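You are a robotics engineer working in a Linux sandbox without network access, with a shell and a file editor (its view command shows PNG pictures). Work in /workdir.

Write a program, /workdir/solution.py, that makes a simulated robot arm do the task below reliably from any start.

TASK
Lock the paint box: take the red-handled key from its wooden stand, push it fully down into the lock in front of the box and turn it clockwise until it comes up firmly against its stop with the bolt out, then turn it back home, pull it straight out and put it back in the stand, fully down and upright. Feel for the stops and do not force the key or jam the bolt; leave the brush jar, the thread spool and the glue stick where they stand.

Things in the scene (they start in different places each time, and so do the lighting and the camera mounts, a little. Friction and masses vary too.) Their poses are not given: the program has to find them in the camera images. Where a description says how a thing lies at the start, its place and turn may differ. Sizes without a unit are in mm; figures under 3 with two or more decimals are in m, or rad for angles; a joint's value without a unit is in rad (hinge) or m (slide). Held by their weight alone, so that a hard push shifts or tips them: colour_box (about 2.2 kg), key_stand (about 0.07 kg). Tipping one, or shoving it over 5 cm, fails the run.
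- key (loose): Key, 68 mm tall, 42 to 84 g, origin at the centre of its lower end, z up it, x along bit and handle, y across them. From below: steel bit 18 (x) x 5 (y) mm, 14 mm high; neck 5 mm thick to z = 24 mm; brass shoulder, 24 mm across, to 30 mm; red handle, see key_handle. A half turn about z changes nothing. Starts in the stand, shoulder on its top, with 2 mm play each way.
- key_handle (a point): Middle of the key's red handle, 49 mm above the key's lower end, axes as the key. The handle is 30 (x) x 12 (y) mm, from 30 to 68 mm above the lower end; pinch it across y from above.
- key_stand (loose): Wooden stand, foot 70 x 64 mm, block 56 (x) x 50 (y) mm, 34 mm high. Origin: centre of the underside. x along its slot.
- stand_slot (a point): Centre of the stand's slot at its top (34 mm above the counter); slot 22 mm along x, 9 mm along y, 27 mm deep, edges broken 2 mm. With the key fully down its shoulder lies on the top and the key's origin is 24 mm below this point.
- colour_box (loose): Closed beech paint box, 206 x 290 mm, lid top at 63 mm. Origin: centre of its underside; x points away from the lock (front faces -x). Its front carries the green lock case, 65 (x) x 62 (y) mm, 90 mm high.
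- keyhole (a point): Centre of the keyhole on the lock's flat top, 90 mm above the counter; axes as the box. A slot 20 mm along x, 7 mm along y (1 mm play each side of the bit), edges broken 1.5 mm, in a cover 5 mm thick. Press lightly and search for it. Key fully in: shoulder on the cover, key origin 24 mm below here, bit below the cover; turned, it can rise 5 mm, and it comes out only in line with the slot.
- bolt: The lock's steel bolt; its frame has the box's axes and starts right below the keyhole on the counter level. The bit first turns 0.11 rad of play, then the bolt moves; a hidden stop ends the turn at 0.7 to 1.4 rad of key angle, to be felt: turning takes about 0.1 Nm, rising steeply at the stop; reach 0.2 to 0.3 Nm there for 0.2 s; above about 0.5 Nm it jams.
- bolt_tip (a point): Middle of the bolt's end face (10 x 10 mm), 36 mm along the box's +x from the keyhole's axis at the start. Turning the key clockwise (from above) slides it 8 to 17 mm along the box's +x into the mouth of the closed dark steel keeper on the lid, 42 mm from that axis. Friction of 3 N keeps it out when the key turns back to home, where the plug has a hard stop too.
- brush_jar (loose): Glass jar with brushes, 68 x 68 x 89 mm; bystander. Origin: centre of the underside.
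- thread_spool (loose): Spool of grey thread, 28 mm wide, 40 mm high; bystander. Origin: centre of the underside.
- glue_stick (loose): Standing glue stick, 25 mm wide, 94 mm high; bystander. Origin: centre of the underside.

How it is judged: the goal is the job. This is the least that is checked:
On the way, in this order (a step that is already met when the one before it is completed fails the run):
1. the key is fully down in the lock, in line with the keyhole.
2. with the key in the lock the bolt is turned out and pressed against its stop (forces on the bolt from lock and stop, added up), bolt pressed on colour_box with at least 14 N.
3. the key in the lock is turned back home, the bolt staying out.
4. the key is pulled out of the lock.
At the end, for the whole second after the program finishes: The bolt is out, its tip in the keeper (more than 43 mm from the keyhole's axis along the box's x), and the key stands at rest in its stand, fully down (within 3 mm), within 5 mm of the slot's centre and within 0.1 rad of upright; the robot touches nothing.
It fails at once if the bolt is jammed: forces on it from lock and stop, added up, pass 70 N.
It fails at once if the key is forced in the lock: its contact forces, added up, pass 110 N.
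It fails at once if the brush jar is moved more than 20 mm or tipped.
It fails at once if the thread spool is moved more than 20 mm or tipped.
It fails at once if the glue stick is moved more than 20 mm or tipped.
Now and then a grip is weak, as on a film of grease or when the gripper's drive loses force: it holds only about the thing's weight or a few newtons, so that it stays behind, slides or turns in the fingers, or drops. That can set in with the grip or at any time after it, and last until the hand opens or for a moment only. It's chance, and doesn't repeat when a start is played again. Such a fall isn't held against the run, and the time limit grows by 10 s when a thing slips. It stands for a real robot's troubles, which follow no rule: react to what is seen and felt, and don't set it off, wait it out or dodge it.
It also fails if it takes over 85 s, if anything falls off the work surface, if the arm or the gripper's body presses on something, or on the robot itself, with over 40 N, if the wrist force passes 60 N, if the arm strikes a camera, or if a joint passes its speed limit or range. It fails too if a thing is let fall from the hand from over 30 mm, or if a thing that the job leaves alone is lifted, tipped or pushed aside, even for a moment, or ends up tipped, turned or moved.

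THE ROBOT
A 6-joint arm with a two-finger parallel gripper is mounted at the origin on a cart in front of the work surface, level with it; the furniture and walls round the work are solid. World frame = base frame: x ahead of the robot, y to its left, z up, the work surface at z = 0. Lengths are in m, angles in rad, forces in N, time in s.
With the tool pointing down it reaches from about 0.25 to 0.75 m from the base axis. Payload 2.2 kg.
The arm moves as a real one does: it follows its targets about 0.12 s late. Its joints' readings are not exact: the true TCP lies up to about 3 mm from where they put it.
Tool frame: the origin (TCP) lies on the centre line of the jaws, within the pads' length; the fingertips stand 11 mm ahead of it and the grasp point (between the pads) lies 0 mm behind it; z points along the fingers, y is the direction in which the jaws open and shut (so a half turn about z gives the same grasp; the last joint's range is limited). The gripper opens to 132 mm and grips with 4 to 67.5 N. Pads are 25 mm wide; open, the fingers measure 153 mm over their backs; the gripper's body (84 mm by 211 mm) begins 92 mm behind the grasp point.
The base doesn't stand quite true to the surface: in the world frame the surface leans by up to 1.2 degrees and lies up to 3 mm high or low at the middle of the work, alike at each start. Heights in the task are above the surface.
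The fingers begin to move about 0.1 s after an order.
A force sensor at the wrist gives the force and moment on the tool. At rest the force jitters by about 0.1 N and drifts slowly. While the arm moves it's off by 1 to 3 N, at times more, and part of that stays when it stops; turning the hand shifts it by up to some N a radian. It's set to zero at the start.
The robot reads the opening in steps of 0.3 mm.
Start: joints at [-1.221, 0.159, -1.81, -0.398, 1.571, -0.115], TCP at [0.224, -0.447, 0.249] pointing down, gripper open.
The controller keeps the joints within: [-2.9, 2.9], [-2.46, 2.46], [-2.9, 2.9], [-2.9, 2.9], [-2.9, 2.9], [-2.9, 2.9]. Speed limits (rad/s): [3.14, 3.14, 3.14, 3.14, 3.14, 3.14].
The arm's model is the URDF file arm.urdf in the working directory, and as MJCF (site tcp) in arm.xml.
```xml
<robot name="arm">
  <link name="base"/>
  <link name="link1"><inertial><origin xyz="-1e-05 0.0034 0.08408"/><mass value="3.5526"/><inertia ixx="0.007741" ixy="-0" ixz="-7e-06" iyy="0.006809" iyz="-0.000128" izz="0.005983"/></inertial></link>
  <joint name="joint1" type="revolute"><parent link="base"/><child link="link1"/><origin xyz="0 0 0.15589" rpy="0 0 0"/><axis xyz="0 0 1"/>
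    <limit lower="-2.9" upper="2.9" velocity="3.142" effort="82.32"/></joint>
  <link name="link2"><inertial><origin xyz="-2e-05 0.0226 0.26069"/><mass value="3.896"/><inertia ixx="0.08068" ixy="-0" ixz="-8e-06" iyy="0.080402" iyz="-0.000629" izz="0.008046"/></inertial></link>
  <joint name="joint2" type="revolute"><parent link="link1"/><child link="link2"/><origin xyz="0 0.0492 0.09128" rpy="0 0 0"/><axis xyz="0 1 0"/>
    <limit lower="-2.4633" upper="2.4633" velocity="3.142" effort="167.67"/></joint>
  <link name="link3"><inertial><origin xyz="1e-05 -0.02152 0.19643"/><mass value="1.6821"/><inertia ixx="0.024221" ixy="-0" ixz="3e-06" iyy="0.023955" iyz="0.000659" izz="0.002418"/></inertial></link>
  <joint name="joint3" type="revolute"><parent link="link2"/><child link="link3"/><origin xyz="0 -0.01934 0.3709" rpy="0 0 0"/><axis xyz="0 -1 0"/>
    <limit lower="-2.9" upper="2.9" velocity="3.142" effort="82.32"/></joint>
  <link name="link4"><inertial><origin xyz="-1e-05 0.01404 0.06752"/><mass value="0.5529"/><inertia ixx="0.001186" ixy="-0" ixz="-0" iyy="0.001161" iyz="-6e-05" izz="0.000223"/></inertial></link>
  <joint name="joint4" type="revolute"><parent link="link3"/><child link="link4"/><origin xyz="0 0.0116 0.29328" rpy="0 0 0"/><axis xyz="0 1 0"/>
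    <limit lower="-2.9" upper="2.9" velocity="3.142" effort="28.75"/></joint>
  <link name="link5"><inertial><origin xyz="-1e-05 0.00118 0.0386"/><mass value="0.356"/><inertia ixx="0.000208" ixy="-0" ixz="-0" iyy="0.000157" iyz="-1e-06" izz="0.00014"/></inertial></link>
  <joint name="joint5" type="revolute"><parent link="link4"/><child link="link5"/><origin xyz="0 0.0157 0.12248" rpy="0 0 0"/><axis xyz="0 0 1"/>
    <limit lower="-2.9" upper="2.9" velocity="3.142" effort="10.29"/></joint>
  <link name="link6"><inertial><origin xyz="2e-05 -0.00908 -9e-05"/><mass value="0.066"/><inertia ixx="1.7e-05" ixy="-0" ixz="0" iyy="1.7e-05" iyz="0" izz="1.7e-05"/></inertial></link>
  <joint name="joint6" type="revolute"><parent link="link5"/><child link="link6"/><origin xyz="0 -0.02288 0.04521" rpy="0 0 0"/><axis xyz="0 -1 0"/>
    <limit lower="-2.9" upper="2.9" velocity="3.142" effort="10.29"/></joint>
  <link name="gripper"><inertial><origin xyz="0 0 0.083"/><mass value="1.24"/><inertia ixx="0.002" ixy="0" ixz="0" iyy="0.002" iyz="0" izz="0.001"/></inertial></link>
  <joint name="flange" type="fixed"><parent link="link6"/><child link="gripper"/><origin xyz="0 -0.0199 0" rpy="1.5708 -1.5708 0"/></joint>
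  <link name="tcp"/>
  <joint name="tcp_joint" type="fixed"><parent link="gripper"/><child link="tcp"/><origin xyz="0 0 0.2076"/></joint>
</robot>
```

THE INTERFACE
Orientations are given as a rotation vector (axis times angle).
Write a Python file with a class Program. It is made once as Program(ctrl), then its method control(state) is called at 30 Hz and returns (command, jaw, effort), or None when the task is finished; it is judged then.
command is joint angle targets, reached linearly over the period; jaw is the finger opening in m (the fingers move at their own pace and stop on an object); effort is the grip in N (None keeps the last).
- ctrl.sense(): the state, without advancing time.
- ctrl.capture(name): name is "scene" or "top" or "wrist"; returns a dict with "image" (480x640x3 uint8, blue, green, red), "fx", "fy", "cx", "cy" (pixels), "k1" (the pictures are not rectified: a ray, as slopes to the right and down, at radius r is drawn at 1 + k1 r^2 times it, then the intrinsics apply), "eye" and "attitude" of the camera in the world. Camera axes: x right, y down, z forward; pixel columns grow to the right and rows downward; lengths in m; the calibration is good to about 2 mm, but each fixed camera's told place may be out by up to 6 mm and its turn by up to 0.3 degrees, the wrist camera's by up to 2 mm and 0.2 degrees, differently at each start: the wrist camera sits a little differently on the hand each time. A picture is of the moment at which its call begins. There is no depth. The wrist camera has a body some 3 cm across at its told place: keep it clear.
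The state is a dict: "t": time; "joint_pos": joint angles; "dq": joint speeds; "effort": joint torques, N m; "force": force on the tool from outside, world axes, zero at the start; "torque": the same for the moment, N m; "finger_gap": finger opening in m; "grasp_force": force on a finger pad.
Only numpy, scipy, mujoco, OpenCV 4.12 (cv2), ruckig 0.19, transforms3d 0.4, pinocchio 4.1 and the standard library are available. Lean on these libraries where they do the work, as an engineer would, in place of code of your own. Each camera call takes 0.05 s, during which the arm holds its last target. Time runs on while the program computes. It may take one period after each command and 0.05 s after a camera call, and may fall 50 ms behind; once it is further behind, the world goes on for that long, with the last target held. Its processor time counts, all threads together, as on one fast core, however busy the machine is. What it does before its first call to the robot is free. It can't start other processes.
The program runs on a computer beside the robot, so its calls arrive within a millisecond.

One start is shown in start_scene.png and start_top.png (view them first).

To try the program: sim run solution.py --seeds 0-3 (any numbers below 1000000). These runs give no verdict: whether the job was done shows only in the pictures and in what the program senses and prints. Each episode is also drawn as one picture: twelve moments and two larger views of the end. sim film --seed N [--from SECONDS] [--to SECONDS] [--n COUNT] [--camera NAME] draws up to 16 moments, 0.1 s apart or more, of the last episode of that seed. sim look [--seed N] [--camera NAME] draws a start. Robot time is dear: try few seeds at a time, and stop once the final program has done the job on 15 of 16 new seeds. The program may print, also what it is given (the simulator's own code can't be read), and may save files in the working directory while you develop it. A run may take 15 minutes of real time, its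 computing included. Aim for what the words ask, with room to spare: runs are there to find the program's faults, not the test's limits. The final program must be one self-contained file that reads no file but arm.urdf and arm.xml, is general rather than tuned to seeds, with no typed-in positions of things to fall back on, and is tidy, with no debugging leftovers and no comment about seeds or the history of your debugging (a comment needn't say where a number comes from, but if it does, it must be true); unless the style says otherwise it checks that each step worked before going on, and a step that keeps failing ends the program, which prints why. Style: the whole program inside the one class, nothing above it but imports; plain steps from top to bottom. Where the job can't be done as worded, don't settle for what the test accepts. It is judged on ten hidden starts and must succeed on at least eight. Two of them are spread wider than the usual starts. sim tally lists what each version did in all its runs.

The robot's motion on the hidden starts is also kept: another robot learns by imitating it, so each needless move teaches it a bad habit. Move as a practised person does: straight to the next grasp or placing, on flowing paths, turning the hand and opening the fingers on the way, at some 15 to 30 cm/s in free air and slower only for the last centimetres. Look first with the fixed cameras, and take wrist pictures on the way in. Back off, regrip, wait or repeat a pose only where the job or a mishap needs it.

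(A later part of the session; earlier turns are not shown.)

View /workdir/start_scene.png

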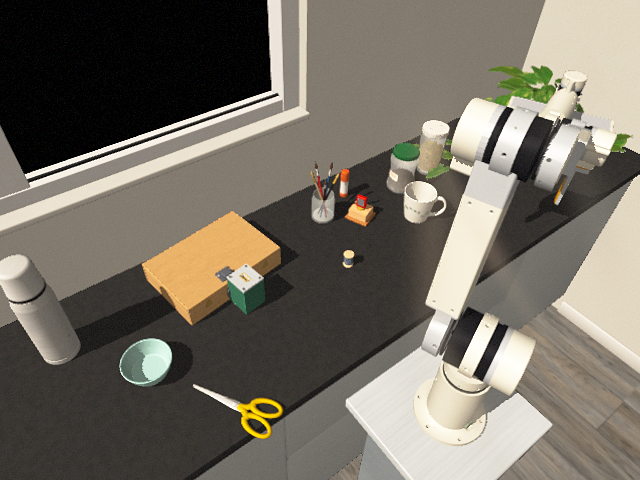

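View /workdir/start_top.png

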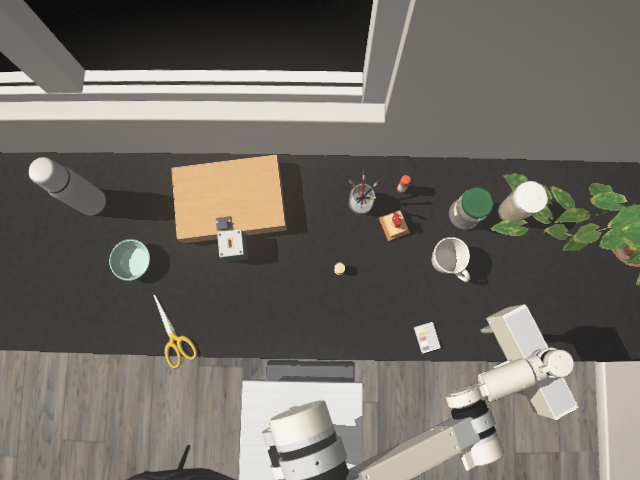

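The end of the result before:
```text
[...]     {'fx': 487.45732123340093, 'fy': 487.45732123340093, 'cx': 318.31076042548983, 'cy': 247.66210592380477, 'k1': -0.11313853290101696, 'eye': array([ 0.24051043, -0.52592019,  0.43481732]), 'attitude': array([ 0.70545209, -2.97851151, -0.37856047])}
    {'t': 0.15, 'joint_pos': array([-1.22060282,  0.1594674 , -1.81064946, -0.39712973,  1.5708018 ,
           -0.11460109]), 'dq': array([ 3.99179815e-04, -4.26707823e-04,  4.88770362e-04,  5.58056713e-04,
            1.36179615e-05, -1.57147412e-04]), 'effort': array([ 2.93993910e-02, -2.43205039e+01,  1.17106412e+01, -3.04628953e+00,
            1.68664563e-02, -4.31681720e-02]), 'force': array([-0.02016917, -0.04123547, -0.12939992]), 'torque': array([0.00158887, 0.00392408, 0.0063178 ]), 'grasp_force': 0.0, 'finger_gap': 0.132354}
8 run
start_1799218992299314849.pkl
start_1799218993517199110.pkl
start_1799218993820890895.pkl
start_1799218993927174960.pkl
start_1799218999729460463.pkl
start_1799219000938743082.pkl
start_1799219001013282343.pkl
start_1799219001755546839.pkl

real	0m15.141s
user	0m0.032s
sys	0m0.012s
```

```bash
cd /workdir; cat > lib.py <<'E'
import numpy as np, cv2, pickle, glob, mujoco
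from scipy.spatial.transform import Rotation as Rot
def load():
    return [pickle.load(open(f,'rb')) for f in sorted(glob.glob('data/start_*.pkl'))]
def proj(c,P):
    R=Rot.from_rotvec(c['attitude']).as_matrix()
    p=(np.asarray(P)-c['eye'])@R
    s=p[...,:2]/p[...,2:]
    s=s*(1+c['k1']*(s**2).sum(-1,keepdims=True))
    return s*[c['fx'],c['fy']]+[c['cx'],c['cy']]
m=mujoco.MjModel.from_xml_path('arm.xml'); d=mujoco.MjData(m)
def fk(q):
    d.qpos[:]=q; mujoco.mj_kinematics(m,d)
    return d.site_xpos[0].copy(), d.site_xmat[0].reshape(3,3).copy()
E
python - <<'E'
from lib import *
D=load()
ims=[cv2.resize(x['top']['image'][120:380,100:540],None,fx=2,fy=2,interpolation=cv2.INTER_CUBIC) for x in D]
cv2.imwrite('pics/a.png',np.vstack([np.hstack(ims[i:i+2]) for i in range(0,8,2)]))
ims=[cv2.resize(x['scene']['image'][120:380,80:520],None,fx=2,fy=2,interpolation=cv2.INTER_CUBIC) for x in D]
cv2.imwrite('pics/b.png',np.vstack([np.hstack(ims[i:i+2]) for i in range(0,8,2)]))
x=D[0]; p,R=fk(x['state']['joint_pos']); print(p,R)
c=x['wrist']; print(R.T@(c['eye']-p), R.T@Rot.from_rotvec(c['attitude']).as_matrix())
E
```

View /workdir/pics/a.png

View /workdir/pics/b.png

```text
[ 0.22394422 -0.44651315  0.24859115] [[ 4.48235432e-01 -8.93915232e-01 -7.45595496e-04]
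 [-8.93912887e-01 -4.48235978e-01  2.06349262e-03]
 [-2.17879021e-03 -2.58433086e-04 -9.99997593e-01]]
[ 0.0780013   0.02073843 -0.18640236] [[ 2.39504556e-04 -9.68792335e-01 -2.47873668e-01]
 [ 9.99999855e-01  3.51399638e-04 -4.07178200e-04]
 [ 4.81573836e-04 -2.47873534e-01  9.68792279e-01]]
```

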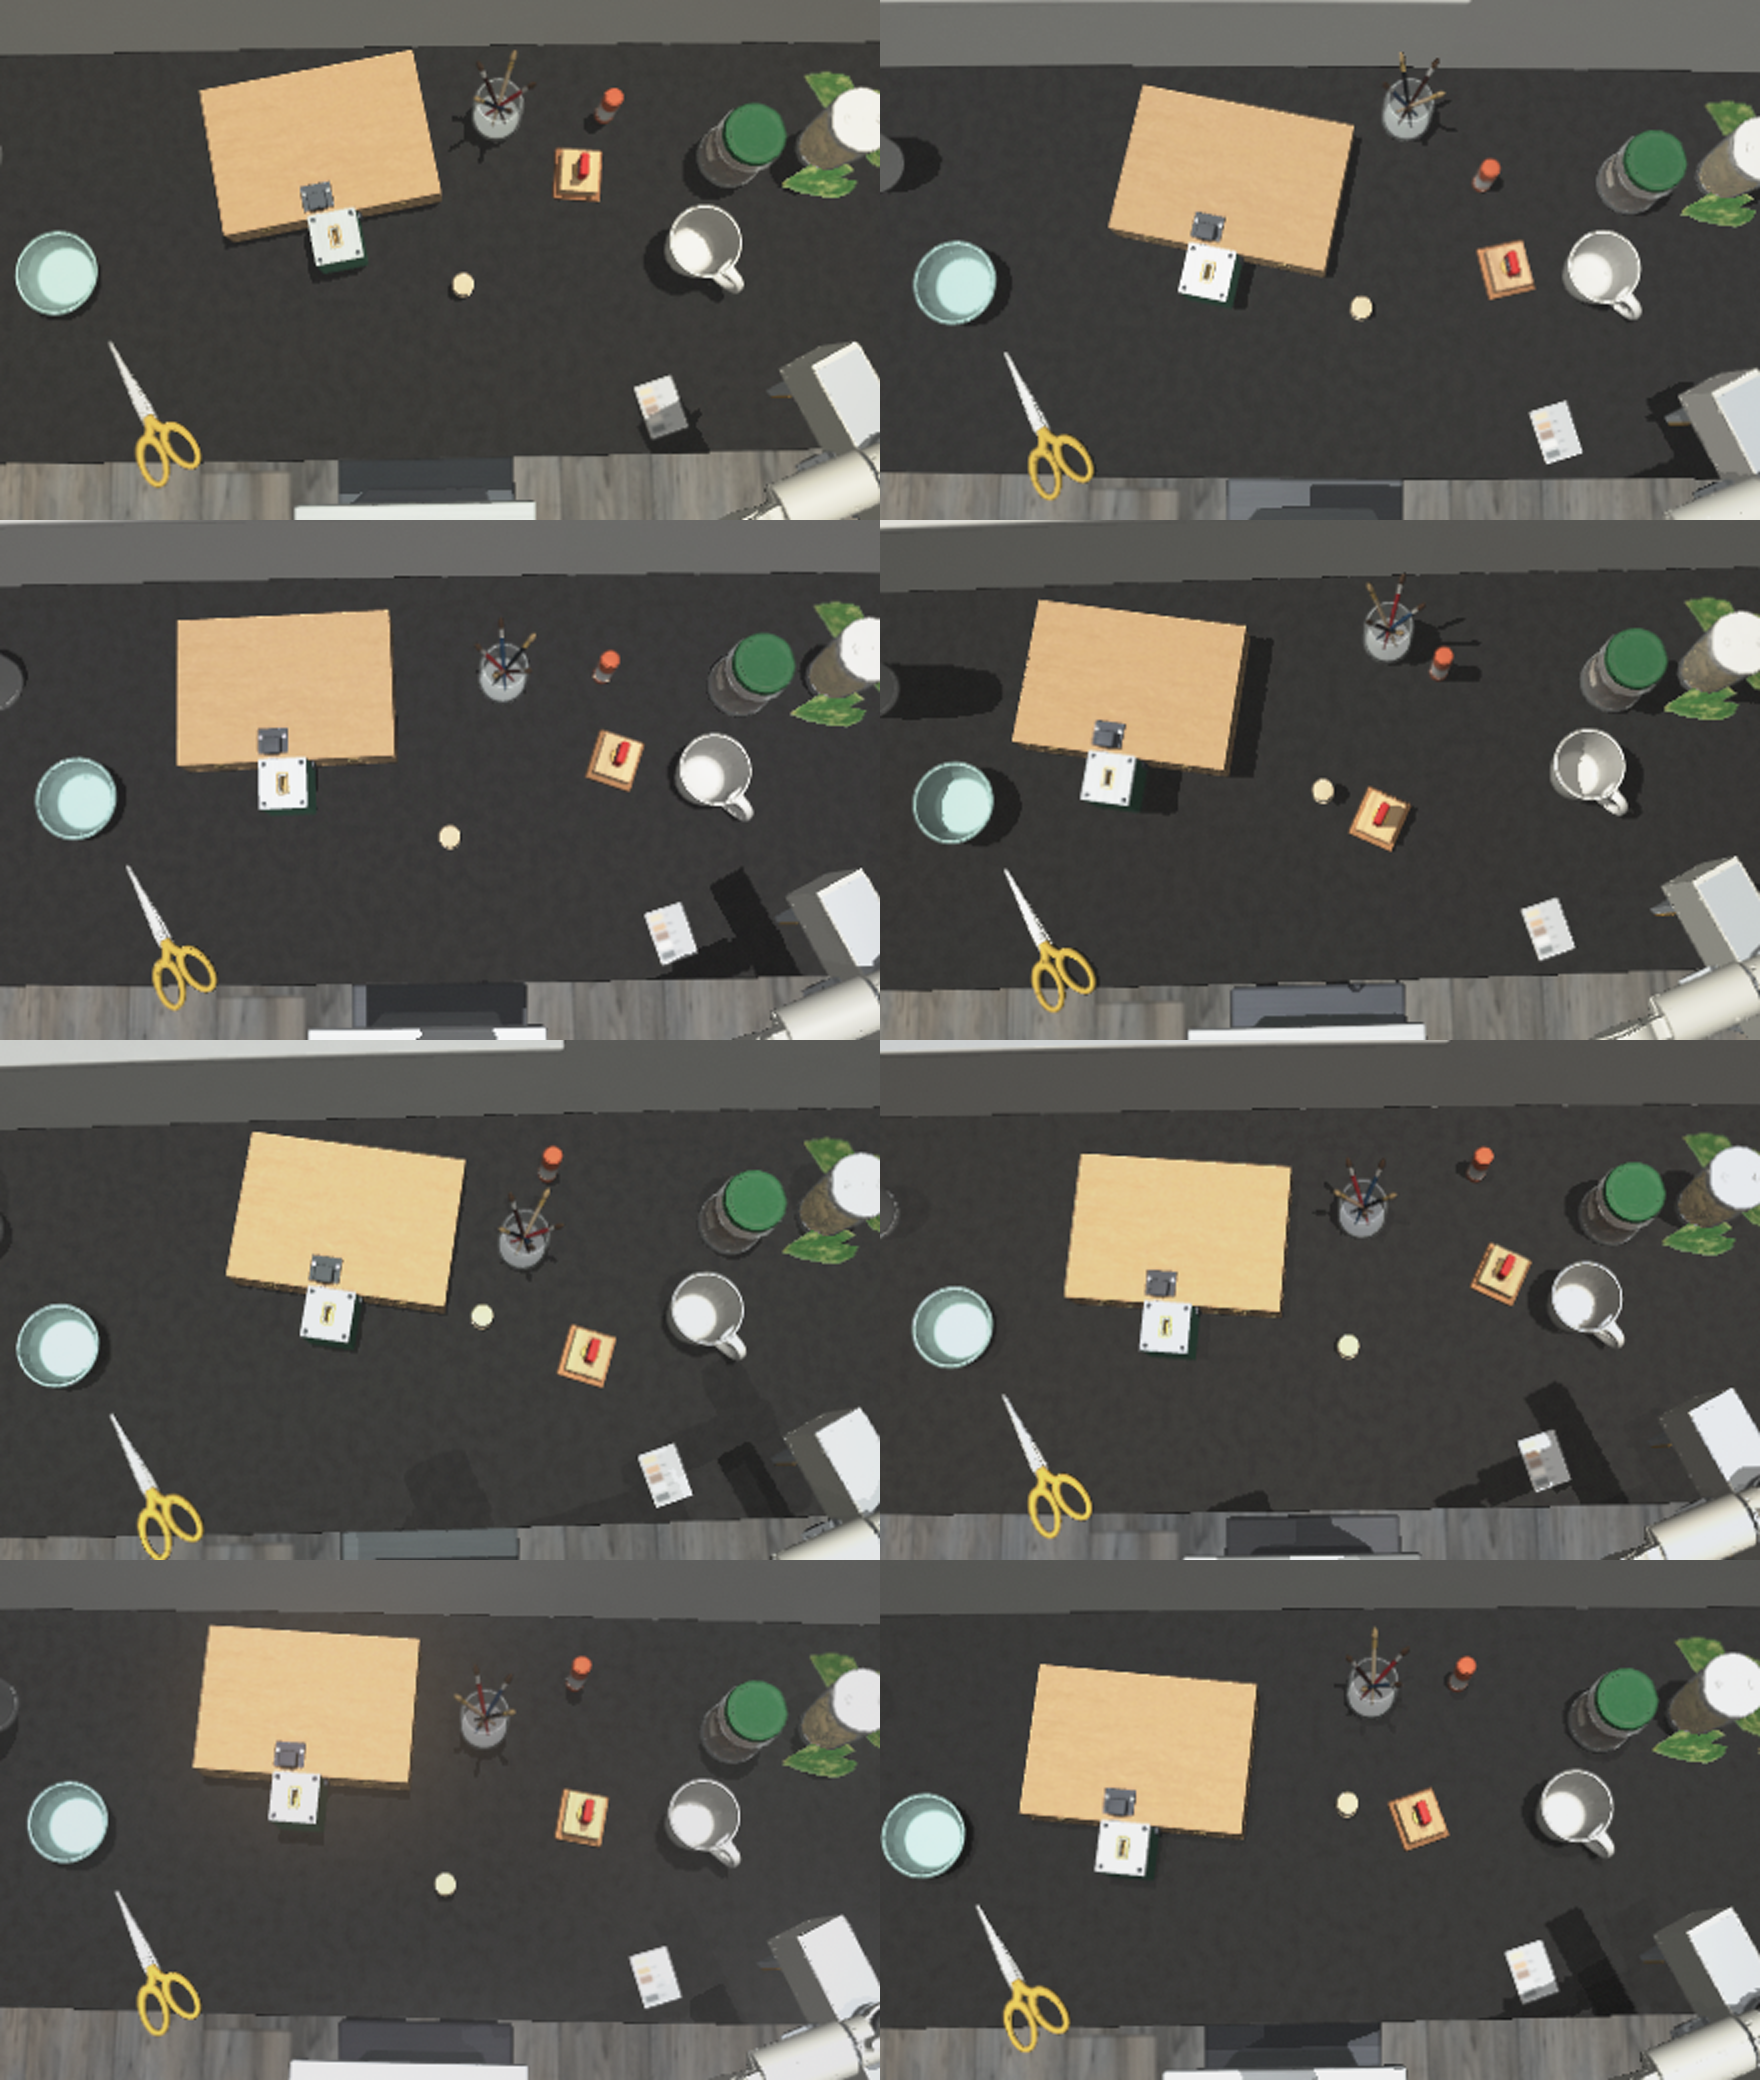

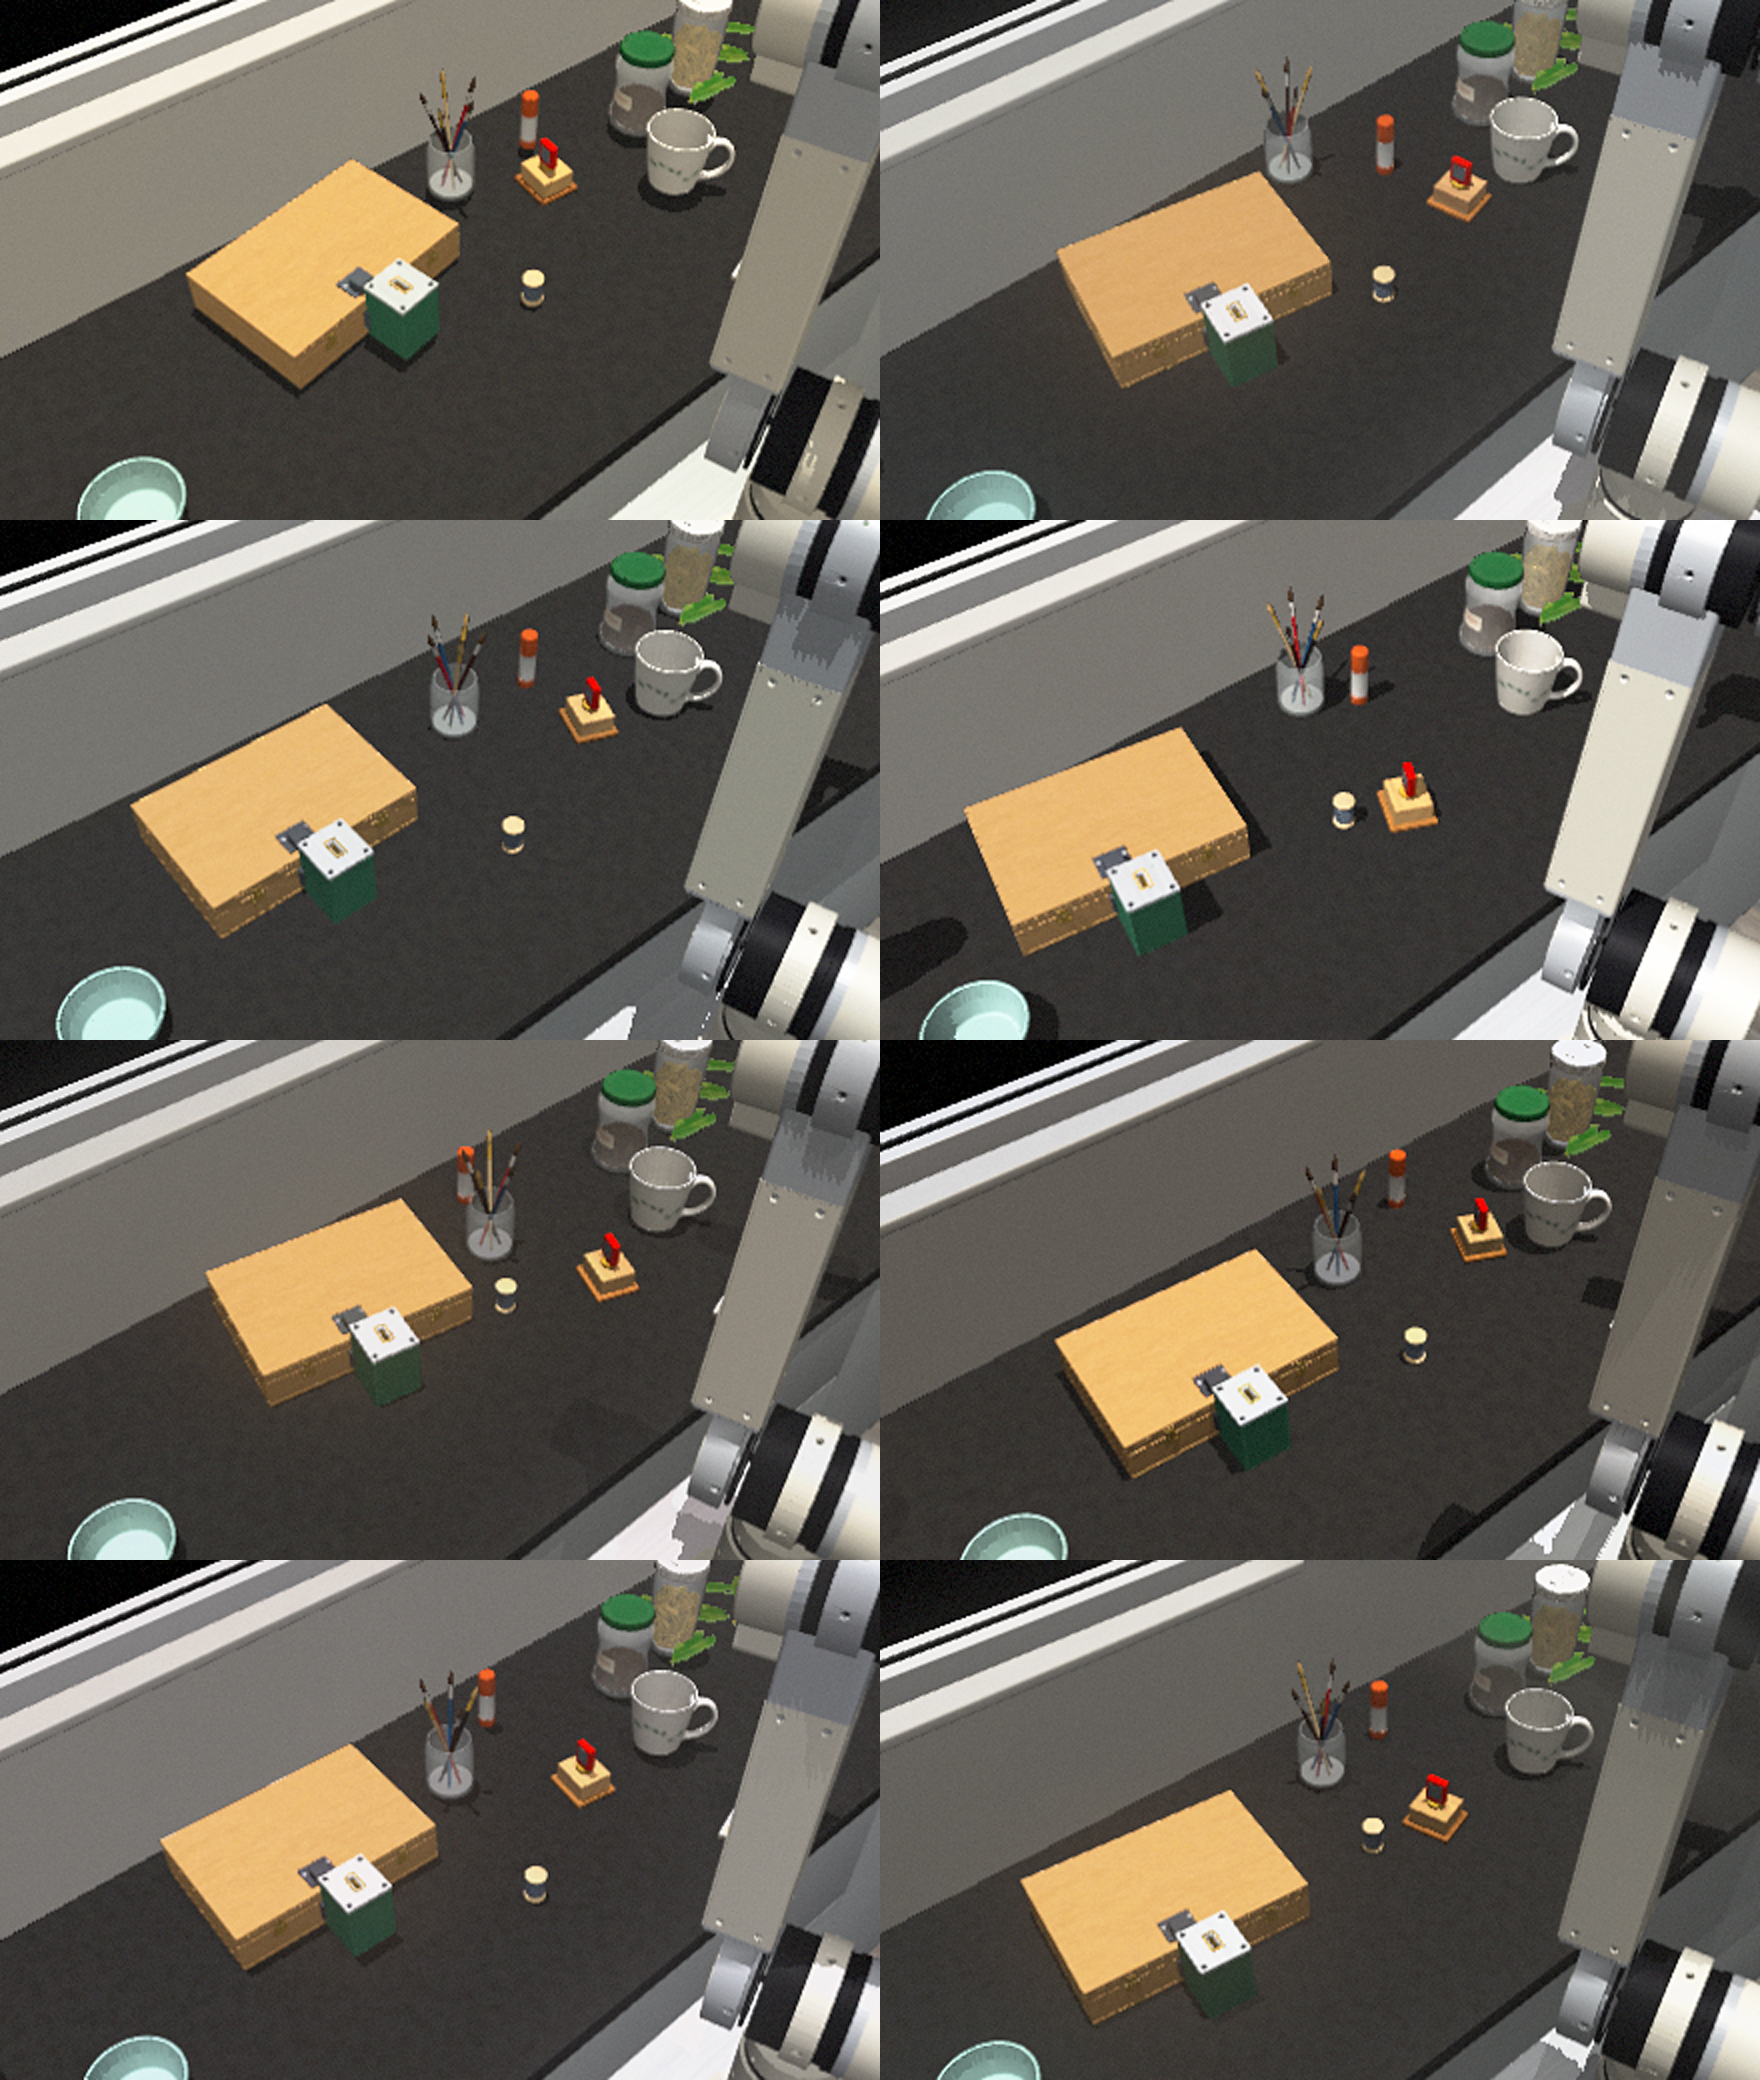

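```bash
cd /workdir; cat >> lib.py <<'E'
def rect(c,ctr,z,half,res,yaw=0):
    g=np.arange(-half,half+res/2,res); X,Y=np.meshgrid(g,g)
    cs,sn=np.cos(yaw),np.sin(yaw)
    x,y=-Y,-X
    P=np.stack([ctr[0]+cs*x-sn*y,ctr[1]+sn*x+cs*y,np.full_like(X,z)],-1)
    uv=proj(c,P).astype(np.float32)
    return cv2.remap(c['image'],uv[...,0],uv[...,1],cv2.INTER_CUBIC)
def ray(c,uv):
    s=(np.asarray(uv,float)-[c['cx'],c['cy']])/[c['fx'],c['fy']]; u=s.copy()
    for _ in range(8): u=s/(1+c['k1']*(u**2).sum(-1,keepdims=True))
    return np.concatenate([u,np.ones(u.shape[:-1]+(1,))],-1)@Rot.from_rotvec(c['attitude']).as_matrix().T
def back(c,uv,z):
    r=ray(c,uv); return c['eye']+r*((z-c['eye'][2])/r[...,2:])
E
python - <<'E'
from lib import *
D=load()
T=[]
for x in D:
    c=x['top']; im=c['image']; hsv=cv2.cvtColor(im,cv2.COLOR_BGR2HSV)
    red=(((hsv[...,0]<5)|(hsv[...,0]>172))&(hsv[...,1]>140)&(hsv[...,2]>90)).astype(np.uint8)
    n,l,s,ce=cv2.connectedComponentsWithStats(red)
    i=1+np.argmax(s[1:,4]); k=back(c,ce[i],.06); print('key',k.round(3),sorted(s[1:,4])[-3:],np.median(hsv[l==i],0),end=' ')
    wood=((hsv[...,0]>8)&(hsv[...,0]<28)&(hsv[...,1]>60)&(hsv[...,2]>120)).astype(np.uint8)
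    n,l,s,ce=cv2.connectedComponentsWithStats(wood)
    i=1+np.argmax(s[1:,4]); P=back(c,np.argwhere(l==i)[:,::-1],.063)
    r=cv2.minAreaRect(P[:,:2].astype(np.float32)*1000); print(np.round(r[0]),np.round(r[1]),round(r[2],1),np.median(hsv[l==i],0))
    T.append(np.vstack([rect(c,k,.034,.06,.0005),rect(c,np.array(r[0])/1000-[.13,0],.09,.06,.0005)]))
cv2.imwrite('pics/a.png',np.hstack(T))
cv2.imwrite('pics/b.png',cv2.resize(D[0]['scene']['image'][130:260,250:460],None,fx=5,fy=5,interpolation=cv2.INTER_CUBIC))
E
```

View /workdir/pics/a.png

View /workdir/pics/b.png

```text
key [ 0.584 -0.223  0.06 ] [np.int32(1), np.int32(4), np.int32(46)] [  1.  178.  230.5] [621. 126.] [204. 291.] 10.3 [ 17. 102. 223.]
key [ 0.492 -0.268  0.06 ] [np.int32(51)] [  1. 176. 221.] [604. 103.] [291. 208.] 79.1 [ 17.  97. 219.]
key [ 0.509 -0.27   0.06 ] [np.int32(1), np.int32(6), np.int32(47)] [  1. 174. 221.] [602. 181.] [206. 290.] 1.8 [ 17.  95. 222.]
key [ 0.432 -0.105  0.06 ] [np.int32(2), np.int32(16), np.int32(46)] [  1. 178. 214.] [618. 229.] [290. 205.] 80.7 [ 17. 100. 221.]
key [ 0.427 -0.232  0.06 ] [np.int32(8), np.int32(47)] [  1. 172. 224.] [612.  84.] [290. 204.] 80.3 [ 20.  90. 230.]
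key [ 0.528 -0.282  0.06 ] [np.int32(17), np.int32(42)] [  1. 174. 224.] [582. 160.] [290. 204.] 85.0 [ 20.  92. 230.]
key [ 0.489 -0.234  0.06 ] [np.int32(2), np.int32(45)] [  1. 166. 220.] [627. 147.] [292. 202.] 87.3 [ 18.  91. 229.]
key [ 0.482 -0.185  0.06 ] [np.int32(16), np.int32(50)] [  1.  168.5 232. ] [569. 186.] [290. 205.] 84.0 [ 18.  94. 229.]
```

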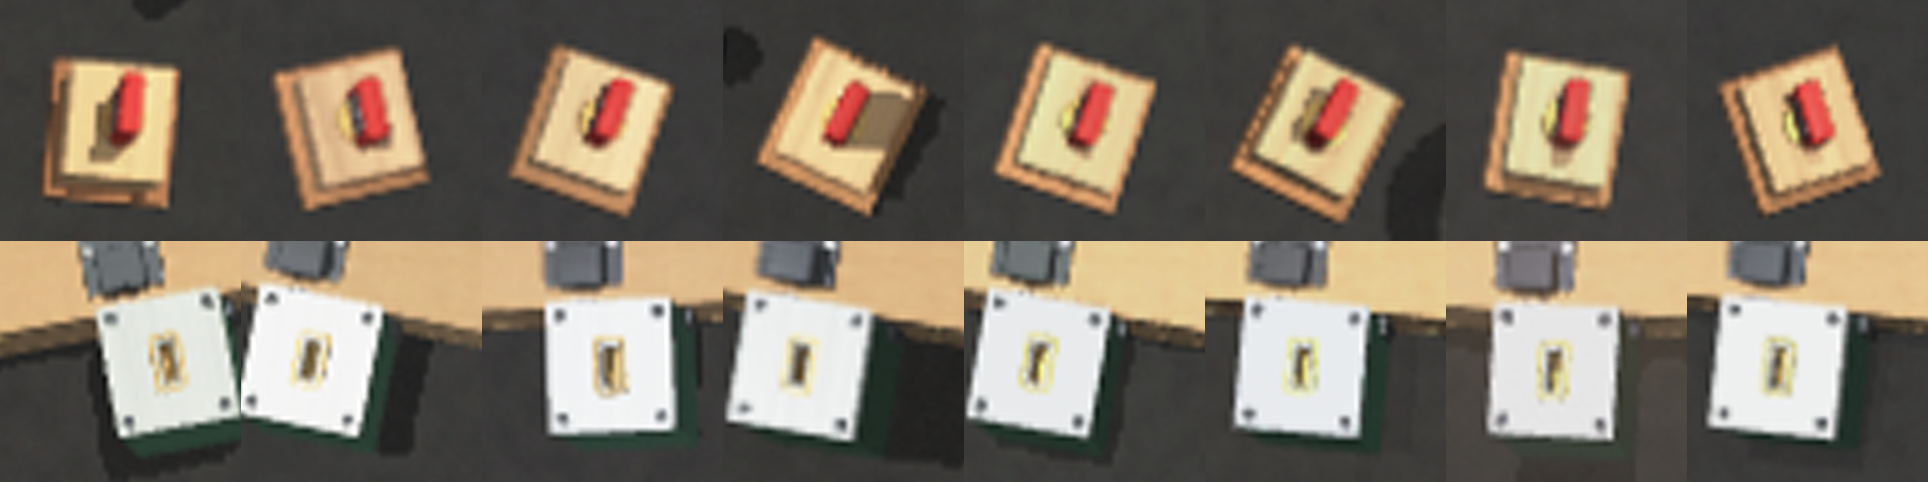

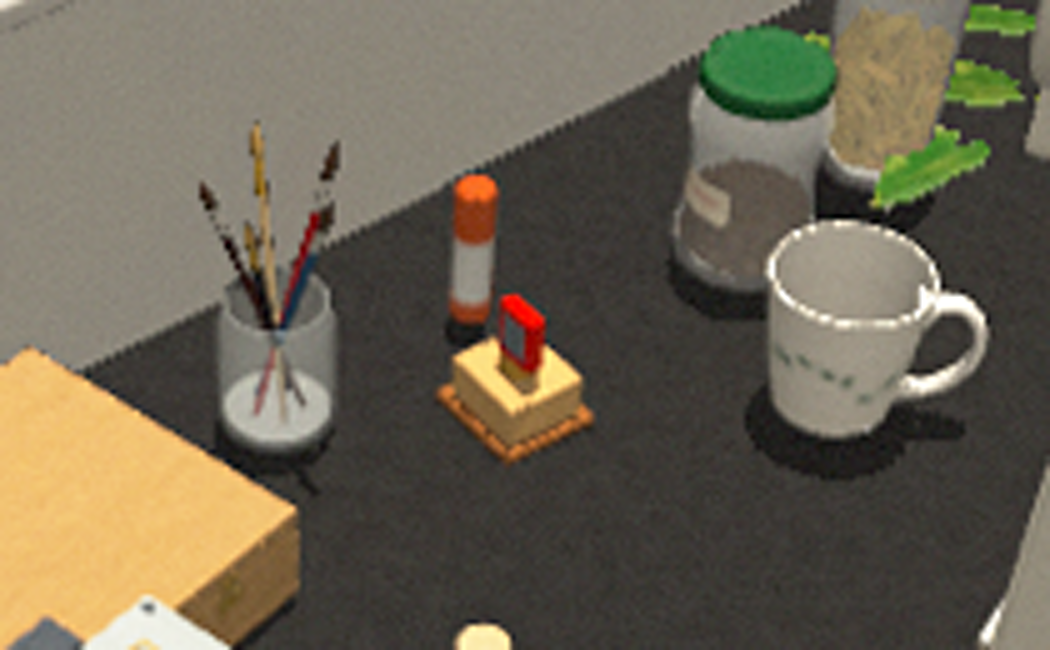

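```bash
cd /workdir; cat > probe.py <<'E'
import numpy as np, pickle, time, cv2, mujoco
from scipy.spatial.transform import Rotation as Rot
def ray(c,uv):
    s=(np.asarray(uv,float)-[c['cx'],c['cy']])/[c['fx'],c['fy']]; u=s.copy()
    for _ in range(8): u=s/(1+c['k1']*(u**2).sum(-1,keepdims=True))
    return np.concatenate([u,np.ones(u.shape[:-1]+(1,))],-1)@Rot.from_rotvec(c['attitude']).as_matrix().T
def back(c,uv,z):
    r=ray(c,uv); return c['eye']+r*((z-c['eye'][2])/r[...,2:])
class Program:
    def __init__(s, ctrl):
        s.m=mujoco.MjModel.from_xml_path('arm.xml'); s.d=mujoco.MjData(s.m)
        s.c=ctrl; s.g=s.run(); s.log=[]; s.pics=[]; s.jaw=.132
    def fk(s,q):
        s.d.qpos[:]=q; mujoco.mj_kinematics(s.m,s.d); mujoco.mj_comPos(s.m,s.d)
        return s.d.site_xpos[0].copy(), s.d.site_xmat[0].reshape(3,3).copy()
    def ik(s,x):
        Rt=Rot.from_euler('z',x[3]).as_matrix()@np.diag([1,-1,-1.]); J=np.zeros((6,6))
        for _ in range(3):
            p,R=s.fk(s.q); mujoco.mj_jacSite(s.m,s.d,J[:3],J[3:],0)
            s.q=s.q+np.linalg.solve(J,np.r_[x[:3]-p,Rot.from_matrix(Rt@R.T).as_rotvec()])
    def control(s,st):
        s.st=st
        try: next(s.g)
        except StopIteration:
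            pickle.dump((s.log,s.pics),open('data/probe_%d.pkl'%time.time_ns(),'wb')); return None
        s.log.append(dict(st,cmd=s.x.copy(),qc=s.q.copy()))
        return s.q,s.jaw,40.
    def pic(s,tag,n='wrist'):
        st=s.c.sense(); c=s.c.capture(n); c['tag']=tag; c['st']=st; s.pics.append(c); return c
    def move(s,x,T,pics=()):
        x0=s.x.copy(); n=int(T*30)
        for i in range(1,n+1):
            u=i/n; s.x=x0+(np.array(x)-x0)*u**3*(10-15*u+6*u*u); s.ik(s.x); yield
            if i in pics: s.pic('mv')
    def wait(s,n):
        for _ in range(n): yield
    def run(s):
        s.q=s.st['joint_pos'].copy(); p,R=s.fk(s.q); s.x=np.r_[p,np.arctan2(R[1,0],R[0,0])]
        c=s.pic('top','top'); s.pic('scene','scene'); hsv=cv2.cvtColor(c['image'],cv2.COLOR_BGR2HSV)
        def red(c):
            hsv=cv2.cvtColor(c['image'],cv2.COLOR_BGR2HSV)
            red=(((hsv[...,0]<5)|(hsv[...,0]>172))&(hsv[...,1]>140)&(hsv[...,2]>90)).astype(np.uint8)
            n,l,st,ce=cv2.connectedComponentsWithStats(red)
            return ce[1+np.argmax(st[1:,4])]
        k=back(c,red(c),.075)
        wood=((hsv[...,0]>8)&(hsv[...,0]<28)&(hsv[...,1]>60)&(hsv[...,2]>120)).astype(np.uint8)
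        n,l,st,ce=cv2.connectedComponentsWithStats(wood)
        def rc(i,z):
            r=cv2.minAreaRect(back(c,np.argwhere(l==i)[:,::-1],z)[:,:2].astype(np.float32)*1000)
            return np.array(r[0])/1000,np.radians((r[2]+45)%90-45)
        b,by=rc(1+np.argmax(st[1:,4]),.063); b=b-.136*np.array([np.cos(by),np.sin(by)])
        i=np.argmin(np.linalg.norm(ce-red(c),axis=1)+1000*(st[:,4]<100)); _,ky=rc(i,.01)
        s.jaw=.05
        yield from s.move([k[0],k[1],.15,ky],2,(30,40,50))
        yield from s.wait(10); c=s.pic('k15')
        k=back(c,red(c),.072)
        yield from s.move([k[0],k[1],.11,ky],.7); yield from s.wait(10); s.pic('k11')
        yield from s.move([k[0],k[1],.057,ky],1); yield from s.wait(10); s.pic('k6')
        s.jaw=0; yield from s.wait(30); s.pic('grip')
        yield from s.move([k[0],k[1],.18,ky],1.2); yield from s.wait(5); s.pic('lift')
        yield from s.move([b[0],b[1],.18,by],2.2,(40,50,60)); yield from s.wait(10); s.pic('l18')
        yield from s.move([b[0],b[1],.15,by],.6); yield from s.wait(10); s.pic('l15')
        x=s.x.copy()
        # touch the cover beside the hole to learn the contact stiffness
        yield from s.move(x+[0,.014,0,0],.5); yield from s.wait(10); s.pic('side'); f0=s.st['force'][2]
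        while s.st['force'][2]-f0<4 and s.x[2]>.125:
            s.x=s.x-[0,0,.005/30,0]; s.ik(s.x); yield
        yield from s.wait(20); s.pic('touch')
        yield from s.move(s.x+[0,0,.01,0],1)
E
sim run probe.py --seeds 0,3,5; ls pics data
```

```text
seed 0: ran (18.85 s)
  peaks (forces smoothed over 0.04 s; joint_speed as a share of its limit): {'wrist_N': 8.82, 'joint_speed': 0.33}
seed 3: ran (18.95 s)
  peaks (forces smoothed over 0.04 s; joint_speed as a share of its limit): {'wrist_N': 8.88, 'joint_speed': 0.24}
seed 5: ran (19.05 s)
  peaks (forces smoothed over 0.04 s; joint_speed as a share of its limit): {'wrist_N': 9.37, 'joint_speed': 0.24}
seed 0 drawn, picture: /workdir/pics/film_11_0.png
seed 3 drawn, picture: /workdir/pics/film_11_3.png
seed 5 drawn, picture: /workdir/pics/film_11_5.png
3 run
data:
probe_1799219102186478226.pkl
probe_1799219102391628196.pkl
probe_1799219103569194494.pkl
start_1799218992299314849.pkl
start_1799218993517199110.pkl
start_1799218993820890895.pkl
start_1799218993927174960.pkl
start_1799218999729460463.pkl
start_1799219000938743082.pkl
start_1799219001013282343.pkl
start_1799219001755546839.pkl

pics:
a.png
b.png
film_11_0.png
film_11_3.png
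film_11_5.png
look_1.png
look_2.png
```

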